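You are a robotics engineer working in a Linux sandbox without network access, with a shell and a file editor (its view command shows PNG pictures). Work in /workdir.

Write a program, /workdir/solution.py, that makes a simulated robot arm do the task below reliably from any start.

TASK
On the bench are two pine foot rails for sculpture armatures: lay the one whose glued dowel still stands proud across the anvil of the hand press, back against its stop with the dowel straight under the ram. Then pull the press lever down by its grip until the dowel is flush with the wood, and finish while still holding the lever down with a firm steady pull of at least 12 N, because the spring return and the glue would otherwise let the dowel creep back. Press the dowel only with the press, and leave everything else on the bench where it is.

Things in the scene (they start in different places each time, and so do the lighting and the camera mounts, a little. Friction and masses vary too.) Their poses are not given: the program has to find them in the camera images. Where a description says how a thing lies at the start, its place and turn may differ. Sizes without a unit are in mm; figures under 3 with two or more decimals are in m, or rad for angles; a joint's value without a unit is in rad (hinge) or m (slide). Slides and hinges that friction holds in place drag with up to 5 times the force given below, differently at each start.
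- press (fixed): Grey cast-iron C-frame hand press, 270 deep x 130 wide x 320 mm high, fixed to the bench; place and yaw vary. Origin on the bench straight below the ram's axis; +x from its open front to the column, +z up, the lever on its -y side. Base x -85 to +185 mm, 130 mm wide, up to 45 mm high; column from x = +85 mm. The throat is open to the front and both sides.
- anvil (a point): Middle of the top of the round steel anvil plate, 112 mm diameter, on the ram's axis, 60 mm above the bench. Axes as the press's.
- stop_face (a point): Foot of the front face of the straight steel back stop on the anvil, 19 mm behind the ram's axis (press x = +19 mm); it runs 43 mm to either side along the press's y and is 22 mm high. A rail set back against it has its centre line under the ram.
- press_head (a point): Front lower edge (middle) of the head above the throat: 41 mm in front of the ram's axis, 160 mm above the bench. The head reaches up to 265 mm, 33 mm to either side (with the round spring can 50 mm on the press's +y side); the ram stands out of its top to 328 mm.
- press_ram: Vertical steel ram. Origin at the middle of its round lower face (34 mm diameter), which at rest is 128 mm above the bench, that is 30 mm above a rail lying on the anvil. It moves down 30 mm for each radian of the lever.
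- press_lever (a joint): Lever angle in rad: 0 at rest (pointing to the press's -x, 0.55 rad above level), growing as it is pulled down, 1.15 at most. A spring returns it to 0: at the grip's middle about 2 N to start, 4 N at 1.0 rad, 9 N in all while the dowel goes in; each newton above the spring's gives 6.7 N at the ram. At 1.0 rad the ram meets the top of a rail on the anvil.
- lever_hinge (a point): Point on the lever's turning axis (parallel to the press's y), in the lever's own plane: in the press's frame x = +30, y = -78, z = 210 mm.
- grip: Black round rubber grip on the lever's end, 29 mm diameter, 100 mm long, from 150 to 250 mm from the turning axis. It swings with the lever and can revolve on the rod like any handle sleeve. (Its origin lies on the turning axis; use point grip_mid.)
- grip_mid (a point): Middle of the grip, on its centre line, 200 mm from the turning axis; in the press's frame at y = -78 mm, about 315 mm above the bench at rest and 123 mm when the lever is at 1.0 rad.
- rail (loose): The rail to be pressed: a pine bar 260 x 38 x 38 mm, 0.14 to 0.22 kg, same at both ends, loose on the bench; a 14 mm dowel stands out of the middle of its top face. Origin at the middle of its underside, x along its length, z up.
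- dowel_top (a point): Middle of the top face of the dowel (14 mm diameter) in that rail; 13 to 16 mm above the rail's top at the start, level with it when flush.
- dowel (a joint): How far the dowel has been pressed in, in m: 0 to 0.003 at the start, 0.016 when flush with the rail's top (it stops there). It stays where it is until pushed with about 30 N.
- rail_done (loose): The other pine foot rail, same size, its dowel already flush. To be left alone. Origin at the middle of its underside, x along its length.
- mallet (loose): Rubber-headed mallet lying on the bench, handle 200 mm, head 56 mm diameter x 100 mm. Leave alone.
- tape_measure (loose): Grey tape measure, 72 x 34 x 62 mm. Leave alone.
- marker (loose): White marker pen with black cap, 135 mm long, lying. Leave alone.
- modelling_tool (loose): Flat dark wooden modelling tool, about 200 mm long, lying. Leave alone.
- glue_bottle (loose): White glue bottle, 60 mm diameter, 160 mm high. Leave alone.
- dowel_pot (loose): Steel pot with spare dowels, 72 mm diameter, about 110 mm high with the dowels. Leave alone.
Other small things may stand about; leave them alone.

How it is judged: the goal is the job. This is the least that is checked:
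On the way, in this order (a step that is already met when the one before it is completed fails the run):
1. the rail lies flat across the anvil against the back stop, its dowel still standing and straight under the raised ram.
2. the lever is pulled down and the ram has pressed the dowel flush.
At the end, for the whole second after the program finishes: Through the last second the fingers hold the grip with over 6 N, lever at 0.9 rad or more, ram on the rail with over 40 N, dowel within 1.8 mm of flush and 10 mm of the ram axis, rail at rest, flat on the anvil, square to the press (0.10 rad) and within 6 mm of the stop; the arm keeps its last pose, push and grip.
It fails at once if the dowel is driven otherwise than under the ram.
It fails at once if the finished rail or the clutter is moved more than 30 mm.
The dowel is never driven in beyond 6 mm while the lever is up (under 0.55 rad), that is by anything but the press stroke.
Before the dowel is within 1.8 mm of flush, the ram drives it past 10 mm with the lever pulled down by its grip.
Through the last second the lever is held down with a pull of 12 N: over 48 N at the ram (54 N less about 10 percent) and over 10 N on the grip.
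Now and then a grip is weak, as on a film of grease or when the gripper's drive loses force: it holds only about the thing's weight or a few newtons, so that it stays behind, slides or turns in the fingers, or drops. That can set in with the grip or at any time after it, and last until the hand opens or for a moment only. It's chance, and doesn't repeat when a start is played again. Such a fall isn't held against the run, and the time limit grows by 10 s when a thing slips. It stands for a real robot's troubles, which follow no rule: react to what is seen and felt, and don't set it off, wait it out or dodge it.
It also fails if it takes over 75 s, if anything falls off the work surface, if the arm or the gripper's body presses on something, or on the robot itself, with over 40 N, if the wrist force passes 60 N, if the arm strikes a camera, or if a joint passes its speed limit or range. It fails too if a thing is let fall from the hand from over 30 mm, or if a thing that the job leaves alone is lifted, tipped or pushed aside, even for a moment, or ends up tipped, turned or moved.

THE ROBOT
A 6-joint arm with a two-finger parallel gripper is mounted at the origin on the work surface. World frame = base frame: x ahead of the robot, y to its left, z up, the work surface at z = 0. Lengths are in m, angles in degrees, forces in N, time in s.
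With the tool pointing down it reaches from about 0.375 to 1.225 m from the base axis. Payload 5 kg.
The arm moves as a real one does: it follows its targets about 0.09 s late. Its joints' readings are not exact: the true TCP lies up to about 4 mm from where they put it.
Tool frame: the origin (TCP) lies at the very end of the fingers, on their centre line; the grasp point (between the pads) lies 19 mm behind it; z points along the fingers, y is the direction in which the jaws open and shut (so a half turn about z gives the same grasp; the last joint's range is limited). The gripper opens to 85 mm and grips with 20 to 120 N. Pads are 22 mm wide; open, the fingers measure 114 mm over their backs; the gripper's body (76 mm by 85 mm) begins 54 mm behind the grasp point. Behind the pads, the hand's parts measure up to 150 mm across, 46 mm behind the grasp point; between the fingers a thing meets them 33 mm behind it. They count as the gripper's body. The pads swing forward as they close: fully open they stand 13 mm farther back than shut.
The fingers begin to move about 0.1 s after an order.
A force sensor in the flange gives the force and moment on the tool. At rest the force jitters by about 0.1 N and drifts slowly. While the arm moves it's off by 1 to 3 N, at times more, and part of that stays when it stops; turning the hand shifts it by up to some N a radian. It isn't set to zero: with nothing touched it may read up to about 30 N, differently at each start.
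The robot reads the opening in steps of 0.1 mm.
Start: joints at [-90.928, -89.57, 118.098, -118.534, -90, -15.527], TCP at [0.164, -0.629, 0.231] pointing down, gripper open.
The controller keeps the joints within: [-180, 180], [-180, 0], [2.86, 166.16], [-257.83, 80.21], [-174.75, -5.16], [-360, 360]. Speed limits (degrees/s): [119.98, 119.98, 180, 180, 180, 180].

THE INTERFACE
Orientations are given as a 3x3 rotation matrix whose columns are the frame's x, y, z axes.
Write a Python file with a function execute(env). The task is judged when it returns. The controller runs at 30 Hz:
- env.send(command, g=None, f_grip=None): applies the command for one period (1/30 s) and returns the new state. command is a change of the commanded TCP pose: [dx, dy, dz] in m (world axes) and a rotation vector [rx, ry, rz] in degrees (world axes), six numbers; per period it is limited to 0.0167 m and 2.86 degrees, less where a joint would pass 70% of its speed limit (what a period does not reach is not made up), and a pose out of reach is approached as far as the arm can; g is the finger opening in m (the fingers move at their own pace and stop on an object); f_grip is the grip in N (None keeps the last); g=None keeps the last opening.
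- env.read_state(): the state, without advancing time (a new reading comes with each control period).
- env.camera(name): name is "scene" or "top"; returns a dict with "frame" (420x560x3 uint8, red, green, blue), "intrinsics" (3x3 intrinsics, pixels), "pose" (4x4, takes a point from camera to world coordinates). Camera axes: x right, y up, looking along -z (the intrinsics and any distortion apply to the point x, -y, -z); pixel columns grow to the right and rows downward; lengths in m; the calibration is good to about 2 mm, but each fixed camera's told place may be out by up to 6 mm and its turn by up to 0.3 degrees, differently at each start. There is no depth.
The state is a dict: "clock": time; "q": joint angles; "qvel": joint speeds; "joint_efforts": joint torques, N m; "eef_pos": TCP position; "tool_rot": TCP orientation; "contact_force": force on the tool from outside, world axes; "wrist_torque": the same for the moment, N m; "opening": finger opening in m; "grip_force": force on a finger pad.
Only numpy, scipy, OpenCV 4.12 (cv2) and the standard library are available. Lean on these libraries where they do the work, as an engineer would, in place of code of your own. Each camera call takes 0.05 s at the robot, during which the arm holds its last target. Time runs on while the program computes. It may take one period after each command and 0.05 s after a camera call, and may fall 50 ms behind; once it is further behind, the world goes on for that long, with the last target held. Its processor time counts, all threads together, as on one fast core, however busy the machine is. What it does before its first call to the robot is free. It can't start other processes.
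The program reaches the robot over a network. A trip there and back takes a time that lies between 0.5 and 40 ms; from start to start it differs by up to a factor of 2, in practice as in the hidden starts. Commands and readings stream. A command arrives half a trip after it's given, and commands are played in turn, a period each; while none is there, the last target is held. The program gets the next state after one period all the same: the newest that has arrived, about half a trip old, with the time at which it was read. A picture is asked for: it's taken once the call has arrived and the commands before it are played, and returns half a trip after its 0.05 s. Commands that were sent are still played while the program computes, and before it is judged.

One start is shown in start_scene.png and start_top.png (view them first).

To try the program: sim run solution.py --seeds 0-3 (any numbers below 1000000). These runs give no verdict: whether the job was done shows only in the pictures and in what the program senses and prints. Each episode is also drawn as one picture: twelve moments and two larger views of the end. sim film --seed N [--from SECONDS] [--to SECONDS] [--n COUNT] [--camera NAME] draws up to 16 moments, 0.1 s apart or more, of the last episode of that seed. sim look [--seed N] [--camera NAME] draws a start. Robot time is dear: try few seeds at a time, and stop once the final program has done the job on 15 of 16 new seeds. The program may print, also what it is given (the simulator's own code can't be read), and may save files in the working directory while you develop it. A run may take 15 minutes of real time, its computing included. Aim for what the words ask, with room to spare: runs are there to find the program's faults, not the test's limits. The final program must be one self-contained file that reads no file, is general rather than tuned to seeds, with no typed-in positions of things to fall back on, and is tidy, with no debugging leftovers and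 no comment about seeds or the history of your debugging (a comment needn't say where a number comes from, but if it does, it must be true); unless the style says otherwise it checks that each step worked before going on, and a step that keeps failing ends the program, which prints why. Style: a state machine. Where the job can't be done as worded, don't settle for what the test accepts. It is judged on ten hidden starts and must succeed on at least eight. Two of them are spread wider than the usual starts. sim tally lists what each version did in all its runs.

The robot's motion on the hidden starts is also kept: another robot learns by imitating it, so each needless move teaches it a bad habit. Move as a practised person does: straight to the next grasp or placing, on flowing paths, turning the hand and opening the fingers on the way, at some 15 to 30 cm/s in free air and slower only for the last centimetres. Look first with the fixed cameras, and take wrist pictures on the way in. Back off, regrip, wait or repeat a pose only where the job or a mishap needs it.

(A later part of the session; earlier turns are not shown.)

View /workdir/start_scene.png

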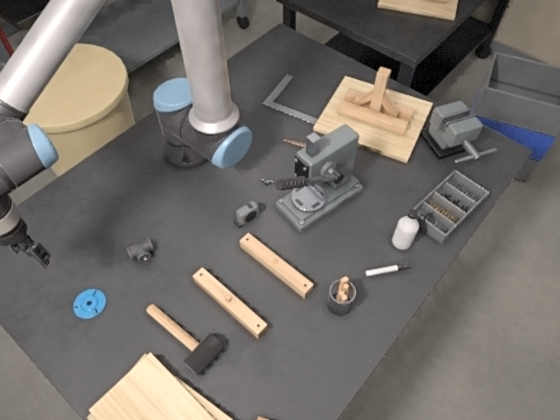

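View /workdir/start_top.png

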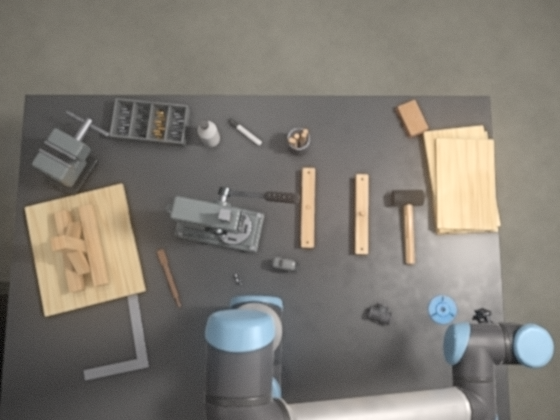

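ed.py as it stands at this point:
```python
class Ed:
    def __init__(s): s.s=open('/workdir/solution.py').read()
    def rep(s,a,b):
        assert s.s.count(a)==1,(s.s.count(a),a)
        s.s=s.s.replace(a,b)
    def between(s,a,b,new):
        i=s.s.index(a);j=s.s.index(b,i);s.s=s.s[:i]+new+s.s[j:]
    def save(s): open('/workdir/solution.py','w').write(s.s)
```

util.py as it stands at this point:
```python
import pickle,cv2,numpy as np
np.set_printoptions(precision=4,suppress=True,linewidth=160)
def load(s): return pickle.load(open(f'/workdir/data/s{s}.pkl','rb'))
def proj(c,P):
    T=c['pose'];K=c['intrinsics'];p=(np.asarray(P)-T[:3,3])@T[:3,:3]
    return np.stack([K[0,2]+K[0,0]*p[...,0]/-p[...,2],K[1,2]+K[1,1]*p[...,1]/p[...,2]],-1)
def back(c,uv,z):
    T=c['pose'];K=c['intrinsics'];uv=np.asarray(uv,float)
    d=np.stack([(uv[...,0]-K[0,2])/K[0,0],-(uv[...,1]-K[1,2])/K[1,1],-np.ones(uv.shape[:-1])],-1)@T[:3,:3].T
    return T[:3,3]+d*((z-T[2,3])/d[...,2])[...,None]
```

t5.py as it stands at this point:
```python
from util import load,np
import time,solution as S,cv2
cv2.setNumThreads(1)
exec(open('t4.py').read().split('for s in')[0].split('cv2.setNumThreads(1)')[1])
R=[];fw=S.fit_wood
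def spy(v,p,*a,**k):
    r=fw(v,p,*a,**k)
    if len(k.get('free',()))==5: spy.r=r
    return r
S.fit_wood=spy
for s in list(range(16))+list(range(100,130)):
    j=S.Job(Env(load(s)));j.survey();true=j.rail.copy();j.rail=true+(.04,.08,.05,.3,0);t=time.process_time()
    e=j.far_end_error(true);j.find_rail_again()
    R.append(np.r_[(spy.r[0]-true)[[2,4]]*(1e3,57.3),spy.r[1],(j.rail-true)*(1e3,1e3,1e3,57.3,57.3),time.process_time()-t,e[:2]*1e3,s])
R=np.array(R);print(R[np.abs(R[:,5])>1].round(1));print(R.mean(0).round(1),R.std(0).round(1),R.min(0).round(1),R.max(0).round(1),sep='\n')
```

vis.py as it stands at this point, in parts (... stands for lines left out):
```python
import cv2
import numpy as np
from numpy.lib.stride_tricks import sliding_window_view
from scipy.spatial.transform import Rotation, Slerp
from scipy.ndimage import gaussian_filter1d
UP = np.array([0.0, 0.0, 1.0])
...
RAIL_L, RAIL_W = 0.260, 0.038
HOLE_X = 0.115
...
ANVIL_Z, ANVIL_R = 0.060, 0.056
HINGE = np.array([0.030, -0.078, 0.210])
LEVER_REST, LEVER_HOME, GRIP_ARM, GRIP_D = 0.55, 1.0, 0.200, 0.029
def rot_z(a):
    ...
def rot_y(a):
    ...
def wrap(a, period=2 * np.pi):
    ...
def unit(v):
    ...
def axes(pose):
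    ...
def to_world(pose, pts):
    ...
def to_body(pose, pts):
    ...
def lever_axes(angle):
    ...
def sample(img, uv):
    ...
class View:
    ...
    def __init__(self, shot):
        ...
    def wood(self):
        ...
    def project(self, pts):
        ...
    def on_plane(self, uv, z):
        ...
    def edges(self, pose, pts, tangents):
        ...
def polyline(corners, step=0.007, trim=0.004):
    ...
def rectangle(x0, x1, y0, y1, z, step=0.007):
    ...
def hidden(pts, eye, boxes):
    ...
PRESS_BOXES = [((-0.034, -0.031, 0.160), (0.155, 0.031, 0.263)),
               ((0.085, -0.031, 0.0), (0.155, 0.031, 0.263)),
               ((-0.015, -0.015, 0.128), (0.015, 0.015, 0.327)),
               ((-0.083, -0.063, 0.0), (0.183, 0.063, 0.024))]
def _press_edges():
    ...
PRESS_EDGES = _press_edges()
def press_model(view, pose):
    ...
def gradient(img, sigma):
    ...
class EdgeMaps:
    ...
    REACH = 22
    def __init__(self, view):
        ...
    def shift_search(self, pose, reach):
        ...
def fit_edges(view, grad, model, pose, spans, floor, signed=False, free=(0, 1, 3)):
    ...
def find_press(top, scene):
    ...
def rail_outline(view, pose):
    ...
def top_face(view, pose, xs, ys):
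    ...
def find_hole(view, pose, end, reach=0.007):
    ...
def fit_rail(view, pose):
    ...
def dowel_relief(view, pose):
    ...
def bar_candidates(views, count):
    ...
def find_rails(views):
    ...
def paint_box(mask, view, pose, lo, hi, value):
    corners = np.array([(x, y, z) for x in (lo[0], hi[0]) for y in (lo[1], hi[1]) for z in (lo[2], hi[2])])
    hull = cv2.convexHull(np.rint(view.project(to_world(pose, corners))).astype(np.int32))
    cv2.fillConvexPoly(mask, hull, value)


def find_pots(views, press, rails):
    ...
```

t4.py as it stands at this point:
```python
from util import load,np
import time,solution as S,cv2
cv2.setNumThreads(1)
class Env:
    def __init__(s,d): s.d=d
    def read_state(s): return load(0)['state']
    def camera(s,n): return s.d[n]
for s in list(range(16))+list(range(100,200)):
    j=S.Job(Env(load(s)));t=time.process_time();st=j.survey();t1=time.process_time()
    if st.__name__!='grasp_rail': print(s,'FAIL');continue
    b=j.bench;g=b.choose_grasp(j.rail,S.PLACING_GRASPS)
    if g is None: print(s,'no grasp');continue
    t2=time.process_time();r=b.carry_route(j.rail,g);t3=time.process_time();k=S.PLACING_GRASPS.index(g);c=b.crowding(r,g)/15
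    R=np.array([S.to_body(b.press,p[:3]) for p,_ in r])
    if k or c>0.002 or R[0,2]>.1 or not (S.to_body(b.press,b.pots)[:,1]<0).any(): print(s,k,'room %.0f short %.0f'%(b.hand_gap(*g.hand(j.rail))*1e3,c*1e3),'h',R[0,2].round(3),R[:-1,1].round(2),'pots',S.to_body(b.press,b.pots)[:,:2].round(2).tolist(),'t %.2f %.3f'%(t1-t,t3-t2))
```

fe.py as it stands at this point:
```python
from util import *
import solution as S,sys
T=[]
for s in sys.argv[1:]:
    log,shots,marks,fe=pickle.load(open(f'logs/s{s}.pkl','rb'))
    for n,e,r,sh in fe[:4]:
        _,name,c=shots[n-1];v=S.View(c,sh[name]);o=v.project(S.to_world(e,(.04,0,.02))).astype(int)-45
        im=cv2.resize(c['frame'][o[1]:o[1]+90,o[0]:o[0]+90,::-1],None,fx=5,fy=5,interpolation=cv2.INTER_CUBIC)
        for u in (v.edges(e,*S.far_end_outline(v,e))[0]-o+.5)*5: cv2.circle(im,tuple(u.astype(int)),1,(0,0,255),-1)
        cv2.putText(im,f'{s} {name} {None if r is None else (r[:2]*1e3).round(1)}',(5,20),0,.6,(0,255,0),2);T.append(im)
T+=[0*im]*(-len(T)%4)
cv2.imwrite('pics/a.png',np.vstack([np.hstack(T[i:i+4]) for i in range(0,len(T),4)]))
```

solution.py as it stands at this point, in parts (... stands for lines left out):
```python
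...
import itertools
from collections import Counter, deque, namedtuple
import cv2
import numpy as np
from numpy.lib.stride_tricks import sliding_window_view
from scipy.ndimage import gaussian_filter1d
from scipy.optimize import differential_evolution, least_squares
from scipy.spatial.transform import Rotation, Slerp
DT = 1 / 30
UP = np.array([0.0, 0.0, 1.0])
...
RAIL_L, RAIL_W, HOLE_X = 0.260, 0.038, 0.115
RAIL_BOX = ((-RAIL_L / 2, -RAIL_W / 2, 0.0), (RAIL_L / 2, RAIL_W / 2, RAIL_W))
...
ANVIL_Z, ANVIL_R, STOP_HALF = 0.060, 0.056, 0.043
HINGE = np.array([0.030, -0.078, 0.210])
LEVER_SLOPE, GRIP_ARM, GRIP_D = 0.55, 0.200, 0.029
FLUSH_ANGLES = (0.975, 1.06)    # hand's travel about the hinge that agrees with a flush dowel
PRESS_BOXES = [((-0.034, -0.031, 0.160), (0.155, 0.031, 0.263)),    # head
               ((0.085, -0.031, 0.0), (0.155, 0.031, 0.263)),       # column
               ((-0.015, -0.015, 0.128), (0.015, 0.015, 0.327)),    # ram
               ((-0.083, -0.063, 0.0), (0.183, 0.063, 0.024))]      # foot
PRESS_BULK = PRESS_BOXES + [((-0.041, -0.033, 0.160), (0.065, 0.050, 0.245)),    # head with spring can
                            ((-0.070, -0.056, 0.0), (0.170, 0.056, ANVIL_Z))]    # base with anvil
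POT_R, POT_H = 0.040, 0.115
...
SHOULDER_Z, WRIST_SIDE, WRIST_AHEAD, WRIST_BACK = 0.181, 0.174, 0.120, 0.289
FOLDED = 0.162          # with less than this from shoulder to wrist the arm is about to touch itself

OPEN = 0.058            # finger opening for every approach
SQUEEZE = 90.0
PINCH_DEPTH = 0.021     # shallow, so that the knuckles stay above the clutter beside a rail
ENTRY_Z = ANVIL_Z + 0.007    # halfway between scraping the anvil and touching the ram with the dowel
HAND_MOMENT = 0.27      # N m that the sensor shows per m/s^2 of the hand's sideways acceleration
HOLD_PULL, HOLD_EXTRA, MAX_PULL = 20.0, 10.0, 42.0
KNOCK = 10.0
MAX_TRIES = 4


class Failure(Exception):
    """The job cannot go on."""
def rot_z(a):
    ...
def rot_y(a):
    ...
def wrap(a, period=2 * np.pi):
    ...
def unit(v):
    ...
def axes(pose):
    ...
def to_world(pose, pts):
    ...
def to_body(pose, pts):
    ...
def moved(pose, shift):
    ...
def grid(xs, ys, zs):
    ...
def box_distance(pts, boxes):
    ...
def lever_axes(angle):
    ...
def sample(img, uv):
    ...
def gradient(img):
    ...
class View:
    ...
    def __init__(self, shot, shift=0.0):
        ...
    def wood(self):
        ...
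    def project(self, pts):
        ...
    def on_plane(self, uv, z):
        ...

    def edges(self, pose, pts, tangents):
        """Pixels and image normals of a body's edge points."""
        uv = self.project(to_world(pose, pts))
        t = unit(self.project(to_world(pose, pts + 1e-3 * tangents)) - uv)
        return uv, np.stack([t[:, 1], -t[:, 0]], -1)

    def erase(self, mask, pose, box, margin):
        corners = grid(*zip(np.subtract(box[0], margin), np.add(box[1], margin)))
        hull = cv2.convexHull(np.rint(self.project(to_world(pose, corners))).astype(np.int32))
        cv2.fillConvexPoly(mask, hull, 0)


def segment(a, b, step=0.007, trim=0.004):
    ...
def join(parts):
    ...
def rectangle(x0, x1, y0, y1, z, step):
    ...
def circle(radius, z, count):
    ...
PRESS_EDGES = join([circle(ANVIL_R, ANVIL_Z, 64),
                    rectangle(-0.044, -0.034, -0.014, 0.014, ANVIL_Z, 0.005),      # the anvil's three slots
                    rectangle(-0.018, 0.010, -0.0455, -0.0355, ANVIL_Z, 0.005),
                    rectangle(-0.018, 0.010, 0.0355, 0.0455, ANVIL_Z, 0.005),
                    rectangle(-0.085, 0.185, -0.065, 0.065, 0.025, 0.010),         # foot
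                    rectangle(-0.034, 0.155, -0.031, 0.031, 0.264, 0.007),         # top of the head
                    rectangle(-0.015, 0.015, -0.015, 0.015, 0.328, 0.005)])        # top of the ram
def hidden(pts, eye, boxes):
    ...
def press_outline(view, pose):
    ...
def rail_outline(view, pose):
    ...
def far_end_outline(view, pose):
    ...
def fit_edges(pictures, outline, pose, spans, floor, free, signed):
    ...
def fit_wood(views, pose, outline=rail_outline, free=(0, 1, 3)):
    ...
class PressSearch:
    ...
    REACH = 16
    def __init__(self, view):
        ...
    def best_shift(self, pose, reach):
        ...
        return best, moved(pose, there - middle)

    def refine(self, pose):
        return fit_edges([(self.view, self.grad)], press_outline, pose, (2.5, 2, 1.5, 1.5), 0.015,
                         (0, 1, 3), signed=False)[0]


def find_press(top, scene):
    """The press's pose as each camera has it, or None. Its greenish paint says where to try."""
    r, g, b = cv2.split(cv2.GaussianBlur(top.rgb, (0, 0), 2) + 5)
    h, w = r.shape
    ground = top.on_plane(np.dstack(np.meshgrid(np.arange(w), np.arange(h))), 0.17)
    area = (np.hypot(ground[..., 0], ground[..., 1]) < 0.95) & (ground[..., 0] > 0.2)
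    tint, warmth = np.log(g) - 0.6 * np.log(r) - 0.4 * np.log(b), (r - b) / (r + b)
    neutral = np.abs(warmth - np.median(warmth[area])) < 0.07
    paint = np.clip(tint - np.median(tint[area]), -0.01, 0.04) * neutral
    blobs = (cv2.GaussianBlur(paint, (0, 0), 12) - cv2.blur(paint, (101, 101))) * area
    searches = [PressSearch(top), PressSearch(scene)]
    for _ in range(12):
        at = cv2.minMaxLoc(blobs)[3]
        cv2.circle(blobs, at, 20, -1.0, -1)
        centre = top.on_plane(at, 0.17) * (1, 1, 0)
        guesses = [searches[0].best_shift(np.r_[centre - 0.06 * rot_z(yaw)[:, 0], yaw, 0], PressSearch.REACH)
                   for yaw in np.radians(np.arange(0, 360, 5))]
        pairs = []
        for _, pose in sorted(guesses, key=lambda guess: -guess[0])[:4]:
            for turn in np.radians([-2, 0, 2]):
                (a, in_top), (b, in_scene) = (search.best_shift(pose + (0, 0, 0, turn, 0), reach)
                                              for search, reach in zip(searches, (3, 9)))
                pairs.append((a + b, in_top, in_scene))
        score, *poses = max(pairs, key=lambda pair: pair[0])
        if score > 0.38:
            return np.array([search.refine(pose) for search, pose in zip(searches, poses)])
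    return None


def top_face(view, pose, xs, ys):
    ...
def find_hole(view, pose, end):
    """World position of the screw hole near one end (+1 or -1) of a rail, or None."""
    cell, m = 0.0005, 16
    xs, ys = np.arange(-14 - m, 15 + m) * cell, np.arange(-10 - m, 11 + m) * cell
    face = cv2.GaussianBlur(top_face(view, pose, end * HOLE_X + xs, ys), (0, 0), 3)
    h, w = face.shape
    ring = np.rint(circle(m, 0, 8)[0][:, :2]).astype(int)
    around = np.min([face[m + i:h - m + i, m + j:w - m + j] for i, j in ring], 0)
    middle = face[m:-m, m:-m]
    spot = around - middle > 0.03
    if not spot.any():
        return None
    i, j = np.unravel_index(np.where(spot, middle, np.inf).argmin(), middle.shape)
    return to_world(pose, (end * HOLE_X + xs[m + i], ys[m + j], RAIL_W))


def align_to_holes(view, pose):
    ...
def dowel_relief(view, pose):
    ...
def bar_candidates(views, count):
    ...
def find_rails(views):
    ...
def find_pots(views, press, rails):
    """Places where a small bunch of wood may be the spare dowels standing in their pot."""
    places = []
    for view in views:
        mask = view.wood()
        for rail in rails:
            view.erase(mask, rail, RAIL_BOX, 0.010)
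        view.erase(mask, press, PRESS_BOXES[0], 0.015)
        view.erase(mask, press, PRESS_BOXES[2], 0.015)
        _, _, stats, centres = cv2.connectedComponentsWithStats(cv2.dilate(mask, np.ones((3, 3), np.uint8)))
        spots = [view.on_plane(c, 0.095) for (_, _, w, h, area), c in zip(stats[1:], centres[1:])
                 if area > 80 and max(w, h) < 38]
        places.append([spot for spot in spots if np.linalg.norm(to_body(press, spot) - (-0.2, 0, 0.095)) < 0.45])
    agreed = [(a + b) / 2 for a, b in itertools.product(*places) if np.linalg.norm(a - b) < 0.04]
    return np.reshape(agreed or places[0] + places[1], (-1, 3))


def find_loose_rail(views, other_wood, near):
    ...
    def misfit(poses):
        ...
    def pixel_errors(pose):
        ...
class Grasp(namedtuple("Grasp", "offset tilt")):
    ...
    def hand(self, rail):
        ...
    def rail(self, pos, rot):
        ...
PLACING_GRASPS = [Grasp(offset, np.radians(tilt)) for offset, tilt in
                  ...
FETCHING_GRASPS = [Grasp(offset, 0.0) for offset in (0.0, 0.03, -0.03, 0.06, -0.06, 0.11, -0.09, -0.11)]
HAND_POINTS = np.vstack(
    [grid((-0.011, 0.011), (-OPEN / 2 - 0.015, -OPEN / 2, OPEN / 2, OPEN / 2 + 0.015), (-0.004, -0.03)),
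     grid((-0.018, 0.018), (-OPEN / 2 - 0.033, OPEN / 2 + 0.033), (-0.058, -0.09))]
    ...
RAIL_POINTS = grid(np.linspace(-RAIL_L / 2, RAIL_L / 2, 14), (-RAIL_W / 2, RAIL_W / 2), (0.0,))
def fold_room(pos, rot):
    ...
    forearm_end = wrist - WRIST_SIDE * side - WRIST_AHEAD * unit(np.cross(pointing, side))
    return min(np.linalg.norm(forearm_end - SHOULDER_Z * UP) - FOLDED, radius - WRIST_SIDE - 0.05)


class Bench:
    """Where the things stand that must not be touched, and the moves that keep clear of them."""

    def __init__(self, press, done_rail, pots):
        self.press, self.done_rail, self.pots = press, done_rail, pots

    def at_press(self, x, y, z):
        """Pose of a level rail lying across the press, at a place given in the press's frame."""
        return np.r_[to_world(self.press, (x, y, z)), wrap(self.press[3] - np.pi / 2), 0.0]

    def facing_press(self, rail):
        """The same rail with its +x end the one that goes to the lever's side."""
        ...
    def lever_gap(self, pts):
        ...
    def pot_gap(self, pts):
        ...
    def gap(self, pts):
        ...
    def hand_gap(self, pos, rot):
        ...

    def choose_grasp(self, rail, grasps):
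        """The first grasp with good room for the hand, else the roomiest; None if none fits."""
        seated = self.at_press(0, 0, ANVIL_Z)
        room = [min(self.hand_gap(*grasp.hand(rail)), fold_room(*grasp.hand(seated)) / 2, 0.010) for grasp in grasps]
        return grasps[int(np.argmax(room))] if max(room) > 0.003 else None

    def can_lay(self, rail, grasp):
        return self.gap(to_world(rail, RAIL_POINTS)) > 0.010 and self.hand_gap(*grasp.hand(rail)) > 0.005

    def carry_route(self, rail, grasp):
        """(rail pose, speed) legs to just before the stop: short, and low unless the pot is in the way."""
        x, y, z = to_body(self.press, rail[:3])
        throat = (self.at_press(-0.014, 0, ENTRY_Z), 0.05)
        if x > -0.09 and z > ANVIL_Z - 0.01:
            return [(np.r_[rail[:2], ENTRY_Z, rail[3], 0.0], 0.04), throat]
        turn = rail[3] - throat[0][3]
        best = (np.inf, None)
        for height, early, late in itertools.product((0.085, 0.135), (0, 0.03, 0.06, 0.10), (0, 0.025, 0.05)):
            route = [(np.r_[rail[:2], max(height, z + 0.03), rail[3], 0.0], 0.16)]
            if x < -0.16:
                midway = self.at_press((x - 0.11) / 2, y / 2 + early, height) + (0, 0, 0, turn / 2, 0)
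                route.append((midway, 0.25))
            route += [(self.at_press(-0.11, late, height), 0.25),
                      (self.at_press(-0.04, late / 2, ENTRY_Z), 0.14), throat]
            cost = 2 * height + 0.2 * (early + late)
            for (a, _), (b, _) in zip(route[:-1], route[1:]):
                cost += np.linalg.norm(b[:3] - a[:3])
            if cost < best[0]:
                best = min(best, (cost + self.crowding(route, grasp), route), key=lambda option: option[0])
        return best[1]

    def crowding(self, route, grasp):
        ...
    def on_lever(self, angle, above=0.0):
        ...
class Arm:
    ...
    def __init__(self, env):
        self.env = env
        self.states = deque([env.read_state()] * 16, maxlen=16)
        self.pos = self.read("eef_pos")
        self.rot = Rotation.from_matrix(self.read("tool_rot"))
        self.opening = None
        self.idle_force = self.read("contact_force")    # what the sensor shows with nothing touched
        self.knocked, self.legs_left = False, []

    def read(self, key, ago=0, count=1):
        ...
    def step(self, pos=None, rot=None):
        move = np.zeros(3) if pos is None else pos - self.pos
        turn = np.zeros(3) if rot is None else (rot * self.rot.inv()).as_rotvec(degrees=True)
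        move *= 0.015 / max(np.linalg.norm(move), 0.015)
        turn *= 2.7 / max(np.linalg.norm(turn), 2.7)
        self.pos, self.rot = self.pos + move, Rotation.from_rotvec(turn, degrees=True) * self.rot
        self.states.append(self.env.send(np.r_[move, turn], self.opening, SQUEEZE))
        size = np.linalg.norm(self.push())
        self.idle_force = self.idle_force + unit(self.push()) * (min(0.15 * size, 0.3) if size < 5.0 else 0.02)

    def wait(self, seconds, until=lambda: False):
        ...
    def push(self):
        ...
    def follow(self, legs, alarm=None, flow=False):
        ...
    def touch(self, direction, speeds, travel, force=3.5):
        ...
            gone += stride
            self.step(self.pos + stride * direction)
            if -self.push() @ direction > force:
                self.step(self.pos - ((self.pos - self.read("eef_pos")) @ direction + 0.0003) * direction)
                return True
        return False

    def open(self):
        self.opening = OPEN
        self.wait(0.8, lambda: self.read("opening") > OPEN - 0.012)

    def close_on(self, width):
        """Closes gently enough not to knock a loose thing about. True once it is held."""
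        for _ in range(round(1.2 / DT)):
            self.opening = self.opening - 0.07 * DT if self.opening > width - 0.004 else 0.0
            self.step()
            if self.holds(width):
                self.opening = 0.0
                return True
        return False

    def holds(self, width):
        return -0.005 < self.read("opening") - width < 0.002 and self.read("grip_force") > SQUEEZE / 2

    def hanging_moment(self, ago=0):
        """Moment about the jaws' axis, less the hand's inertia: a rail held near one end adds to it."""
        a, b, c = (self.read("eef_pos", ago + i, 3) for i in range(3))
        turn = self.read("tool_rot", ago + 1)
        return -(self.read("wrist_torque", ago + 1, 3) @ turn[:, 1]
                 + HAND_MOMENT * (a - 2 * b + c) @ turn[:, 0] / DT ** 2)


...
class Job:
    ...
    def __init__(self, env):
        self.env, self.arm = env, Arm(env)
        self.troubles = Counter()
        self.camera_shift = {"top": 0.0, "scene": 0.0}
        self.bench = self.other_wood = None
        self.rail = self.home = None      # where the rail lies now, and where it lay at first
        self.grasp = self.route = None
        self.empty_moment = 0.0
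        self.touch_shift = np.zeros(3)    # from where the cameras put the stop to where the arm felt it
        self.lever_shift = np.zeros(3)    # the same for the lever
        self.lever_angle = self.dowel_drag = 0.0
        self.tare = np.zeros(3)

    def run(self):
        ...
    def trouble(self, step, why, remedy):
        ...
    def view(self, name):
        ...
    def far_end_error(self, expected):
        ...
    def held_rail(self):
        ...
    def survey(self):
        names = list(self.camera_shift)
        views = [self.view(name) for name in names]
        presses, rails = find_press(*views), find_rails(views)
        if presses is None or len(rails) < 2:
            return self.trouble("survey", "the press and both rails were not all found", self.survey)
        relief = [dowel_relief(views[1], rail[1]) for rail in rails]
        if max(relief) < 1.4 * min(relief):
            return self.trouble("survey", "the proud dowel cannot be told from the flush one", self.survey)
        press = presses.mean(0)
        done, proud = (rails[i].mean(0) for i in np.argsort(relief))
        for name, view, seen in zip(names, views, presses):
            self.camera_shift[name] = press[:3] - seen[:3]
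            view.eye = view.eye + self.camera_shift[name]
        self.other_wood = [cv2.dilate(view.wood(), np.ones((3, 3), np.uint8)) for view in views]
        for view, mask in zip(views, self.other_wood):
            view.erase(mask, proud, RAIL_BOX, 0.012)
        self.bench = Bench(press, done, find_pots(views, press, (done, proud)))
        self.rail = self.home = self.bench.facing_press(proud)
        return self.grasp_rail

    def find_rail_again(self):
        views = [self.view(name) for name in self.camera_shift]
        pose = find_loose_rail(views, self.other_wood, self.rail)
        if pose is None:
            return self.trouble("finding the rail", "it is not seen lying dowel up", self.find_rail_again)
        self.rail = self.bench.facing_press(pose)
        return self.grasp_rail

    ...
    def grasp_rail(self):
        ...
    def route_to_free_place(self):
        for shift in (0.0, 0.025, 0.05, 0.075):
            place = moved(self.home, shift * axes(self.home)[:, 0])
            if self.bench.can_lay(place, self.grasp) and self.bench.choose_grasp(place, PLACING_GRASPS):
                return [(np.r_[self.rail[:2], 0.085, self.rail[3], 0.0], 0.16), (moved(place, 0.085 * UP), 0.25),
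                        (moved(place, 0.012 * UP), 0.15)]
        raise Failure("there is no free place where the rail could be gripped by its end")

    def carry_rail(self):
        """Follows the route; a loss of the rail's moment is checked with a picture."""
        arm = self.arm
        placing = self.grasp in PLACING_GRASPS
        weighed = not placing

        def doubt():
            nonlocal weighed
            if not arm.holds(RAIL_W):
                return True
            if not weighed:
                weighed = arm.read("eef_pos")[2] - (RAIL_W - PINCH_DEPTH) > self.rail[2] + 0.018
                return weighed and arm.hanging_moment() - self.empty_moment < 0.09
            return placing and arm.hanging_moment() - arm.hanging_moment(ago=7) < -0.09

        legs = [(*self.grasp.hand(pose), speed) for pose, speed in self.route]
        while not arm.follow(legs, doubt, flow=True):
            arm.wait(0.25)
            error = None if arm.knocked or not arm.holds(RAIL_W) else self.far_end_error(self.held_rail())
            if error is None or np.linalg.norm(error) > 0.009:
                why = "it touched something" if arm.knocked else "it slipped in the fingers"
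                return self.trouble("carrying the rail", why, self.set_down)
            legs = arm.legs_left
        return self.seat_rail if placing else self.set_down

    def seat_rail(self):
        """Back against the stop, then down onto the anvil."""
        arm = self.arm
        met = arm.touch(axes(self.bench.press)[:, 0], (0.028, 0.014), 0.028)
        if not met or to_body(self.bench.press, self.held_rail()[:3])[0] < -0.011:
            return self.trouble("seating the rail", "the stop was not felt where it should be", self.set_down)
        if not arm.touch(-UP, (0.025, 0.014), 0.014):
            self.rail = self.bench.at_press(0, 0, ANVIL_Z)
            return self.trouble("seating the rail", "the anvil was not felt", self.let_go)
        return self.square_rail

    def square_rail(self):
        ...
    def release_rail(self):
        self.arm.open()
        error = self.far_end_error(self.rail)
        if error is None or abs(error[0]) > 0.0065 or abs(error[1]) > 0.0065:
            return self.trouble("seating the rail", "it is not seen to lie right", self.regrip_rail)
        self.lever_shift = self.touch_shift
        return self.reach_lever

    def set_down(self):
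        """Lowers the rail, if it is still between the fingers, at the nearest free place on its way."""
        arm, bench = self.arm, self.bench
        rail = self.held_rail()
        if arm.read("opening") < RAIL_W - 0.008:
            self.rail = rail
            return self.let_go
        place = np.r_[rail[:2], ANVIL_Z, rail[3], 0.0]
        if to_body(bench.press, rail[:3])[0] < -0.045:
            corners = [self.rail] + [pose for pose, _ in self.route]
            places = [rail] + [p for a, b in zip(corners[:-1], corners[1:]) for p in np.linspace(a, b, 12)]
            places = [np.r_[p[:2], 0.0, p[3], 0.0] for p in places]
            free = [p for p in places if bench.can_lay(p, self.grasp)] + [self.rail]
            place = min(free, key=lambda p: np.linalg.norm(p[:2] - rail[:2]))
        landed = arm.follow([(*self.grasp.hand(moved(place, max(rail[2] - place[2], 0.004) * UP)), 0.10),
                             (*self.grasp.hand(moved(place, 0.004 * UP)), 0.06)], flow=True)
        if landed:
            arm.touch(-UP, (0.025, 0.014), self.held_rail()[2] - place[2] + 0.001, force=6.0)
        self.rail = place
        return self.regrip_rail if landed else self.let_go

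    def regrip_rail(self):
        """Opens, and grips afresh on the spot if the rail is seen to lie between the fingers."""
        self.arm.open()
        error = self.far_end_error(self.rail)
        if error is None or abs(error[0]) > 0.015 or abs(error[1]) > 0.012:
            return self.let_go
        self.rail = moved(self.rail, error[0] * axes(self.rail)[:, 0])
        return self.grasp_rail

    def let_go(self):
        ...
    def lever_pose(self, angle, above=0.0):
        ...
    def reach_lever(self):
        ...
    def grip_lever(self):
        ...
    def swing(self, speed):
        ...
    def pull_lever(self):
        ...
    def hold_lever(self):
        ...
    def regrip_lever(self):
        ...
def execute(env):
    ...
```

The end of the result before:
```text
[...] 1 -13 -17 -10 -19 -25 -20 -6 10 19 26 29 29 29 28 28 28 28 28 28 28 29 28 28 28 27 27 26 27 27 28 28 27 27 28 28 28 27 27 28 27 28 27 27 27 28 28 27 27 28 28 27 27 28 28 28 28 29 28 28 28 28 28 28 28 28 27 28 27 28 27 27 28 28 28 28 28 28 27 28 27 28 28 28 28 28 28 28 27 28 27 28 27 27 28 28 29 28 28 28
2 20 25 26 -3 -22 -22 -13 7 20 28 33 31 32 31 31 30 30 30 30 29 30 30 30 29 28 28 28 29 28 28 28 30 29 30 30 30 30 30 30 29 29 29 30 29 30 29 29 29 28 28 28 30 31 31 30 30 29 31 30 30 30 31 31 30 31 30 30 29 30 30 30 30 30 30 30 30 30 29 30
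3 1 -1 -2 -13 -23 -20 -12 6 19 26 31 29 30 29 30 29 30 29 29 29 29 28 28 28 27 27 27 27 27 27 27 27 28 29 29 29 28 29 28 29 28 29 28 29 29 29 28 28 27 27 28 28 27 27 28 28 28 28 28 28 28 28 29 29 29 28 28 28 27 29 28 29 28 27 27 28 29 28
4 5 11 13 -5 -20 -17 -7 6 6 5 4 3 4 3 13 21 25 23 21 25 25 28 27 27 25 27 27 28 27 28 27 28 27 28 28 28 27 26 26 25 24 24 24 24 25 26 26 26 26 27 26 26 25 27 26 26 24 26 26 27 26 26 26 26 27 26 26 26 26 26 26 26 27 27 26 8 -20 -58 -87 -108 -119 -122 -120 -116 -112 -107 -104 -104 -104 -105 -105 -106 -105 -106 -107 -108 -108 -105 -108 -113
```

```bash
cd /workdir; python3 - <<'E'
from ed import Ed
e=Ed()
e.between("    def carry_rail","    def seat_rail",'''    def carry_rail(self):
        """Follows the route, watching the grip and the moment of the rail's overhanging weight."""
        arm = self.arm
        placing = self.grasp in PLACING_GRASPS
        lifted_z = arm.pos[2] + 0.012
        expected = None

        def slipped():
            nonlocal expected
            if not arm.holds(RAIL_W):
                return True
            if not placing or (expected is None and arm.read("eef_pos")[2] < lifted_z):
                return False
            moment = arm.hanging_moment() - self.empty_moment
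            expected = max(moment, LIGHTEST_MOMENT if expected is None else expected - MOMENT_DRIFT * DT)
            return moment < expected - 0.09

        if not arm.follow([(*self.grasp.hand(pose), speed) for pose, speed in self.route], slipped, flow=True):
            why = "it touched something" if arm.knocked else "it shifted in the fingers"
            return self.trouble("carrying the rail", why, self.set_down)
        return self.seat_rail if placing else self.set_down

''')
e.rep('''HOLD_PULL, HOLD''','''LIGHTEST_MOMENT = 0.18  # N m that the lightest rail adds when held by its end
MOMENT_DRIFT = 0.15     # N m/s allowed for the sensor's drift
HOLD_PULL, HOLD''')
e.rep('''    def hanging_moment(self, ago=0):''','''    def hanging_moment(self):''')
e.rep('''self.read("eef_pos", ago + i, 3)''','''self.read("eef_pos", i, 3)''')
e.rep('''self.read("tool_rot", ago + 1)''','''self.read("tool_rot", 1)''')
e.rep('''self.read("wrist_torque", ago + 1, 3)''','''self.read("wrist_torque", 1, 3)''')
e.rep("] * 16, maxlen=16)","] * 5, maxlen=5)")
e.rep("> SQUEEZE / 2","> 0.75 * SQUEEZE")
e.rep("        self.opening = None\n","        self.opening, self.squeeze = None, SQUEEZE\n")
e.rep("self.opening, SQUEEZE))","self.opening, self.squeeze))")
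e.rep('''    def open(self):
        self.opening = OPEN
        self.wait(0.8, lambda: self.read("opening") > OPEN - 0.012)
''','''    def open(self):
        self.opening = OPEN
        self.wait(0.8, lambda: self.read("opening") > OPEN - 0.012)
        self.squeeze = SQUEEZE
''')
e.rep('''"the anvil was not felt", self.let_go)''','''"the anvil was not felt", self.regrip_rail)''')
e.between("    def set_down","    def regrip_rail",'''    def set_down(self):
        """Lowers the rail, if it is still between the fingers, onto the anvil or the nearest free place."""
        arm, bench = self.arm, self.bench
        arm.wait(0.1)
        rail = self.held_rail()
        if arm.read("opening") < RAIL_W - 0.008:
            self.rail = rail
            return self.let_go
        if to_body(bench.press, rail[:3])[0] > -0.045:
            place = np.r_[rail[:2], ANVIL_Z, rail[3], 0.0]
        else:
            place = bench.resting_place(rail, [self.rail] + [pose for pose, _ in self.route], self.grasp)
        if np.linalg.norm(place[:2] - rail[:2]) > 0.005:
            arm.follow([(*self.grasp.hand(np.r_[place[:2], rail[2], place[3], 0.0]), 0.12)], flow=True)
        arm.squeeze = SQUEEZE / 2    # lets a drooping rail level itself as it lands
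        landed = arm.follow([(*self.grasp.hand(moved(place, 0.004 * UP)), 0.06)], flow=True)
        if landed:
            arm.touch(-UP, (0.025, 0.014), self.held_rail()[2] - place[2] + 0.001, force=6.0)
        self.rail = place
        return self.regrip_rail if landed else self.let_go

''')
e.between("    def __init__(self, press, done_rail, pots)","    def at_press",'''    def __init__(self, press, done_rail, rail, views):
        self.press, self.done_rail = press, done_rail
        self.pots = find_pots(views, press, (done_rail, rail))
        self.other_wood = [cv2.dilate(view.wood(), np.ones((3, 3), np.uint8)) for view in views]
        for view, mask in zip(views, self.other_wood):
            view.paint(mask, rail, RAIL_BOX, 0.012, 0)
        self.top = views[0]
        self.clutter = (np.linalg.norm(gradient(np.log(self.top.grey + 20)), axis=-1) > 0.06).astype(np.uint8)
        self.top.paint(self.clutter, rail, RAIL_BOX, 0.018, 0)

''')
e.between("    def can_lay","    def carry_route",'''    def can_lay(self, rail, grasp):
        """Whether the bench is bare there, with room for the hand to open."""
        footprint = np.zeros_like(self.clutter)
        self.top.paint(footprint, rail, RAIL_BOX, 0.005, 1)
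        self.top.paint(footprint, rail, ((-grasp.offset - 0.015, -0.05, 0), (0.015 - grasp.offset, 0.05, 0.05)), 0, 1)
        return (np.count_nonzero(footprint & self.clutter) < 8 and self.gap(to_world(rail, RAIL_POINTS)) > 0.010
                and self.hand_gap(*grasp.hand(rail)) > 0.005)

    def resting_place(self, rail, route, grasp):
        """A free place near a rail that is being carried, if possible not across the finished one."""
        def effort(place):
            crossing = to_body(self.done_rail, place[:3])[1] * to_body(self.done_rail, rail[:3])[1] < 0
            return np.linalg.norm(place[:2] - rail[:2]) + 0.3 * crossing

        passes = [rail] + [p for a, b in zip(route[:-1], route[1:]) for p in np.linspace(a, b, 8)]
        places = [moved(np.r_[p[:2], 0.0, p[3], 0.0], shift * rot_z(p[3])[:, 0])
                  for p in passes for shift in (0.0, 0.04, -0.04)]
        nearer = [p for p in sorted(places, key=effort) if effort(p) < effort(route[0]) - 0.005]
        return next((p for p in nearer if self.can_lay(p, grasp)), route[0])

''')
e.between("        self.other_wood = [cv2.dilate(view.wood(), np.ones((3, 3), np.uint8)) for view in views]\n        for view, mask in zip(views, self.other_wood):\n            view.erase","        self.rail = self.home = self.bench.facing","        self.bench = Bench(press, done, proud, views)\n")
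e.rep("self.bench = self.other_wood = None","self.bench = None")
e.rep("views, self.other_wood, self.rail","views, self.bench.other_wood, self.rail")
e.rep("def erase(self, mask, pose, box, margin):",'def paint(self, mask, pose, box, margin, value):\n        """Fills the silhouette of a body\'s box."""')
e.rep("cv2.fillConvexPoly(mask, hull, 0)","cv2.fillConvexPoly(mask, hull, value)")
e.rep("view.erase(mask, rail, RAIL_BOX, 0.010)","view.paint(mask, rail, RAIL_BOX, 0.010, 0)")
e.rep("view.erase(mask, press, PRESS_BOXES[0], 0.015)","view.paint(mask, press, PRESS_BOXES[0], 0.015, 0)")
e.rep("view.erase(mask, press, PRESS_BOXES[2], 0.015)","view.paint(mask, press, PRESS_BOXES[2], 0.015, 0)")
e.save()
E
python3 - <<'E'
from util import *
import solution as S
exec(open('t4.py').read().split('for s in')[0].split('cv2.setNumThreads(1)')[1])
T=[]
for s in list(range(11))+[122]:
    d=load(s);j=S.Job(Env(d));j.survey();im=d['top']['frame'].copy();im[j.bench.clutter>0]=(255,0,0);T.append(im[100:330,130:450] if s<100 else d['scene']['frame'][130:360,110:430])
    if s==122: print(j.rail,j.camera_shift,S.find_rails([j.view('top'),j.view('scene')]))
cv2.imwrite('pics/a.png',np.vstack([np.hstack(T[i:i+4]) for i in (0,4,8)])[...,::-1])
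E
```

View /workdir/pics/a.png

```text
[ 0.4751 -0.1196  0.     -0.315   0.    ] {'top': array([0.0011, 0.0101, 0.    ]), 'scene': array([-0.0011, -0.0101,  0.    ])} [array([[ 0.5662, -0.347 ,  0.    ,  0.0565,  0.    ],
       [ 0.5637, -0.3663,  0.    ,  0.0532,  0.    ]]), array([[ 0.4762, -0.1098,  0.    , -0.3148,  0.    ],
       [ 0.4741, -0.1291,  0.    , -0.3161,  0.    ]])]
```

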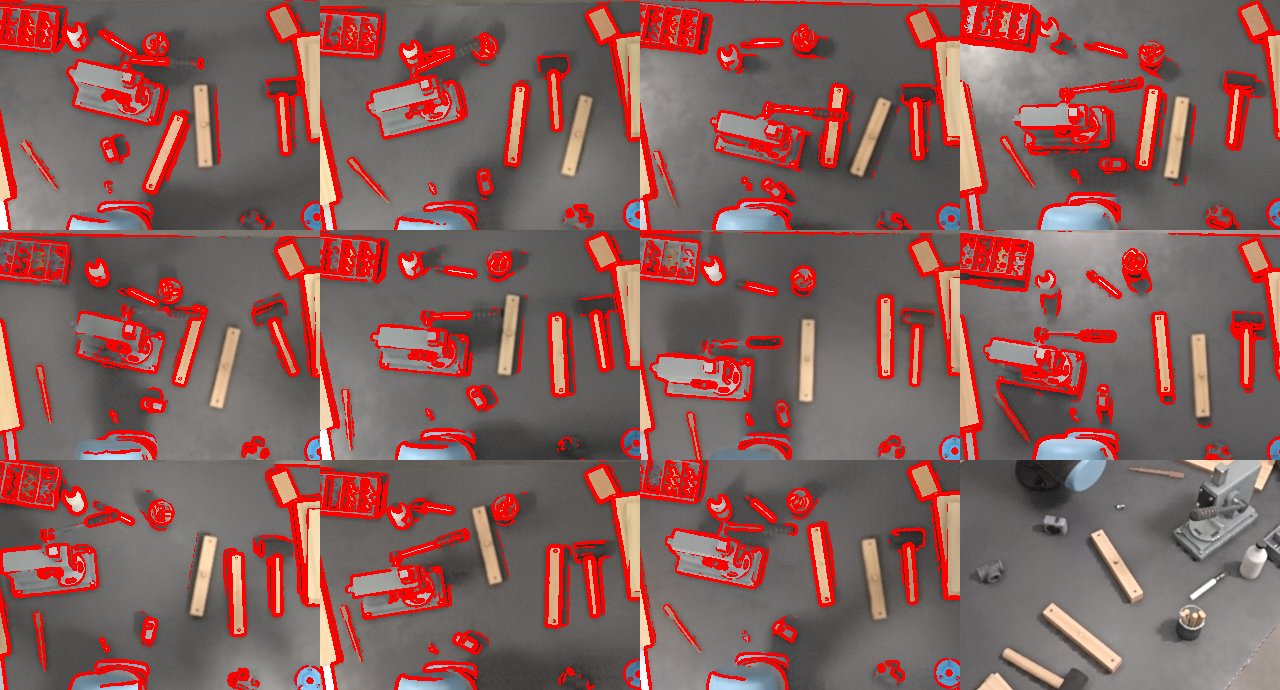

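```bash
cd /workdir; python3 - <<'E'
from ed import Ed
e=Ed()
e.rep('''def find_press(top, scene):
    """The press's pose as each camera has it, or None. Its greenish paint says where to try."""''','''def find_press(top, scene, disagreement):
    """The press's pose as each camera has it, or None. Its greenish paint says where to try;
    disagreement is how far the scene camera places things from where the top camera does."""''')
e.between("        pairs = []\n","    return None\n\n\ndef top_face",'''        pairs = []
        for _, pose in sorted(guesses, key=lambda guess: -guess[0])[:4]:
            for turn in np.radians([-3, -1.5, 0, 1.5, 3]):
                a, in_top = searches[0].best_shift(pose + (0, 0, 0, turn, 0), PressSearch.REACH)
                b, in_scene = searches[1].best_shift(moved(in_top, disagreement), 2)
                pairs.append((a + b, in_top, in_scene))
        score, *poses = max(pairs, key=lambda pair: pair[0])
        if score > 0.38:
            poses = np.array([search.refine(pose) for search, pose in zip(searches, poses)])
            if np.linalg.norm(poses[1, :3] - poses[0, :3] - disagreement) < 0.008:
                return poses
''')
e.between("        presses, rails = find_press","        relief = ",'''        rails = find_rails(views)
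        if len(rails) < 2:
            return self.trouble("survey", "the two rails were not both found", self.survey)
        presses = find_press(*views, np.mean([rail[1, :3] - rail[0, :3] for rail in rails], 0))
        if presses is None:
            return self.trouble("survey", "the press was not found", self.survey)
''')
e.rep('''        self.top.paint(self.clutter, rail, RAIL_BOX, 0.018, 0)
''','''        self.top.paint(self.clutter, rail, RAIL_BOX, 0.025, 0)
        lever = np.r_[to_world(press, HINGE), press[3], LEVER_SLOPE]
        self.top.paint(self.clutter, lever, ((-0.25, 0, 0), (0, 0, 0)), 0.022, 0)
''')
e.rep('''            if self.bench.can_lay(place, self.grasp) and self.bench.choose_grasp(place, PLACING_GRASPS):''','''            if (shift == 0 or self.bench.can_lay(place, self.grasp)) and self.bench.choose_grasp(place, PLACING_GRASPS):''')
e.save()
E
cat > t6.py <<'E'
from util import *
import solution as S,sys,time
exec(open('t4.py').read().split('for s in')[0].split('cv2.setNumThreads(1)')[1])
cv2.setNumThreads(1)
R=[]
for s in list(range(16))+list(range(100,int(sys.argv[1]))):
    d=load(s);V=[S.View(d['top']),S.View(d['scene'])];t=time.process_time();F=S.find_rails(V)
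    if len(F)<2: print(s,'rails');continue
    dis=np.mean([r[1,:3]-r[0,:3] for r in F],0);P=S.find_press(*V,dis)
    if P is None: print(s,'press');continue
    t=time.process_time()-t
    sc=[S.PressSearch(v).best_shift(p,1)[0] for v,p in zip(V,P)];rel=sorted(S.dowel_relief(V[1],f[1]) for f in F)
    R.append(np.r_[(P[1,:2]-P[0,:2]-dis[:2])*1e3,(P[1,3]-P[0,3])*57.3,sc,rel[1]/rel[0],t,s])
R=np.array(R);print(R.mean(0).round(2),R.std(0).round(2),R.min(0).round(2),R.max(0).round(2),sep='\n');print(R[(np.abs(R[:,:2]).max(1)>3.5)|(R[:,5]<2.6)].round(2))
E
python3 t6.py 200; python3 t5.py
```

```text
[  0.04  -0.26  -0.55   0.28   0.28   7.87   0.25 129.91]
[ 1.4   1.19  0.47  0.02  0.02  3.4   0.04 55.85]
[-3.45 -3.97 -1.71  0.23  0.22  2.51  0.22  0.  ]
[  3.52   2.16   0.98   0.32   0.34  21.81   0.46 199.  ]
[[ -0.09  -3.97  -0.3    0.29   0.28  10.2    0.23   8.  ]
 [  3.52  -0.06  -1.23   0.28   0.23   7.26   0.22 146.  ]
 [ -0.05   0.57  -0.39   0.29   0.24   2.51   0.28 189.  ]]
[]
[ 5.4 -2.   0.9 -0.1  0.   0.  -0.   0.   0.1 -0.3  0.3 77.3]
[ 2.7  1.7  0.1  0.2  0.2  0.   0.1  0.   0.   0.9  0.6 51.5]
[-0.2 -6.8  0.7 -1.1 -1.1  0.  -0.5  0.   0.1 -2.1 -0.9  0. ]
[ 13.3   1.2   1.    0.2   0.5   0.    0.3   0.    0.1   1.8   1.9 129. ]
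```

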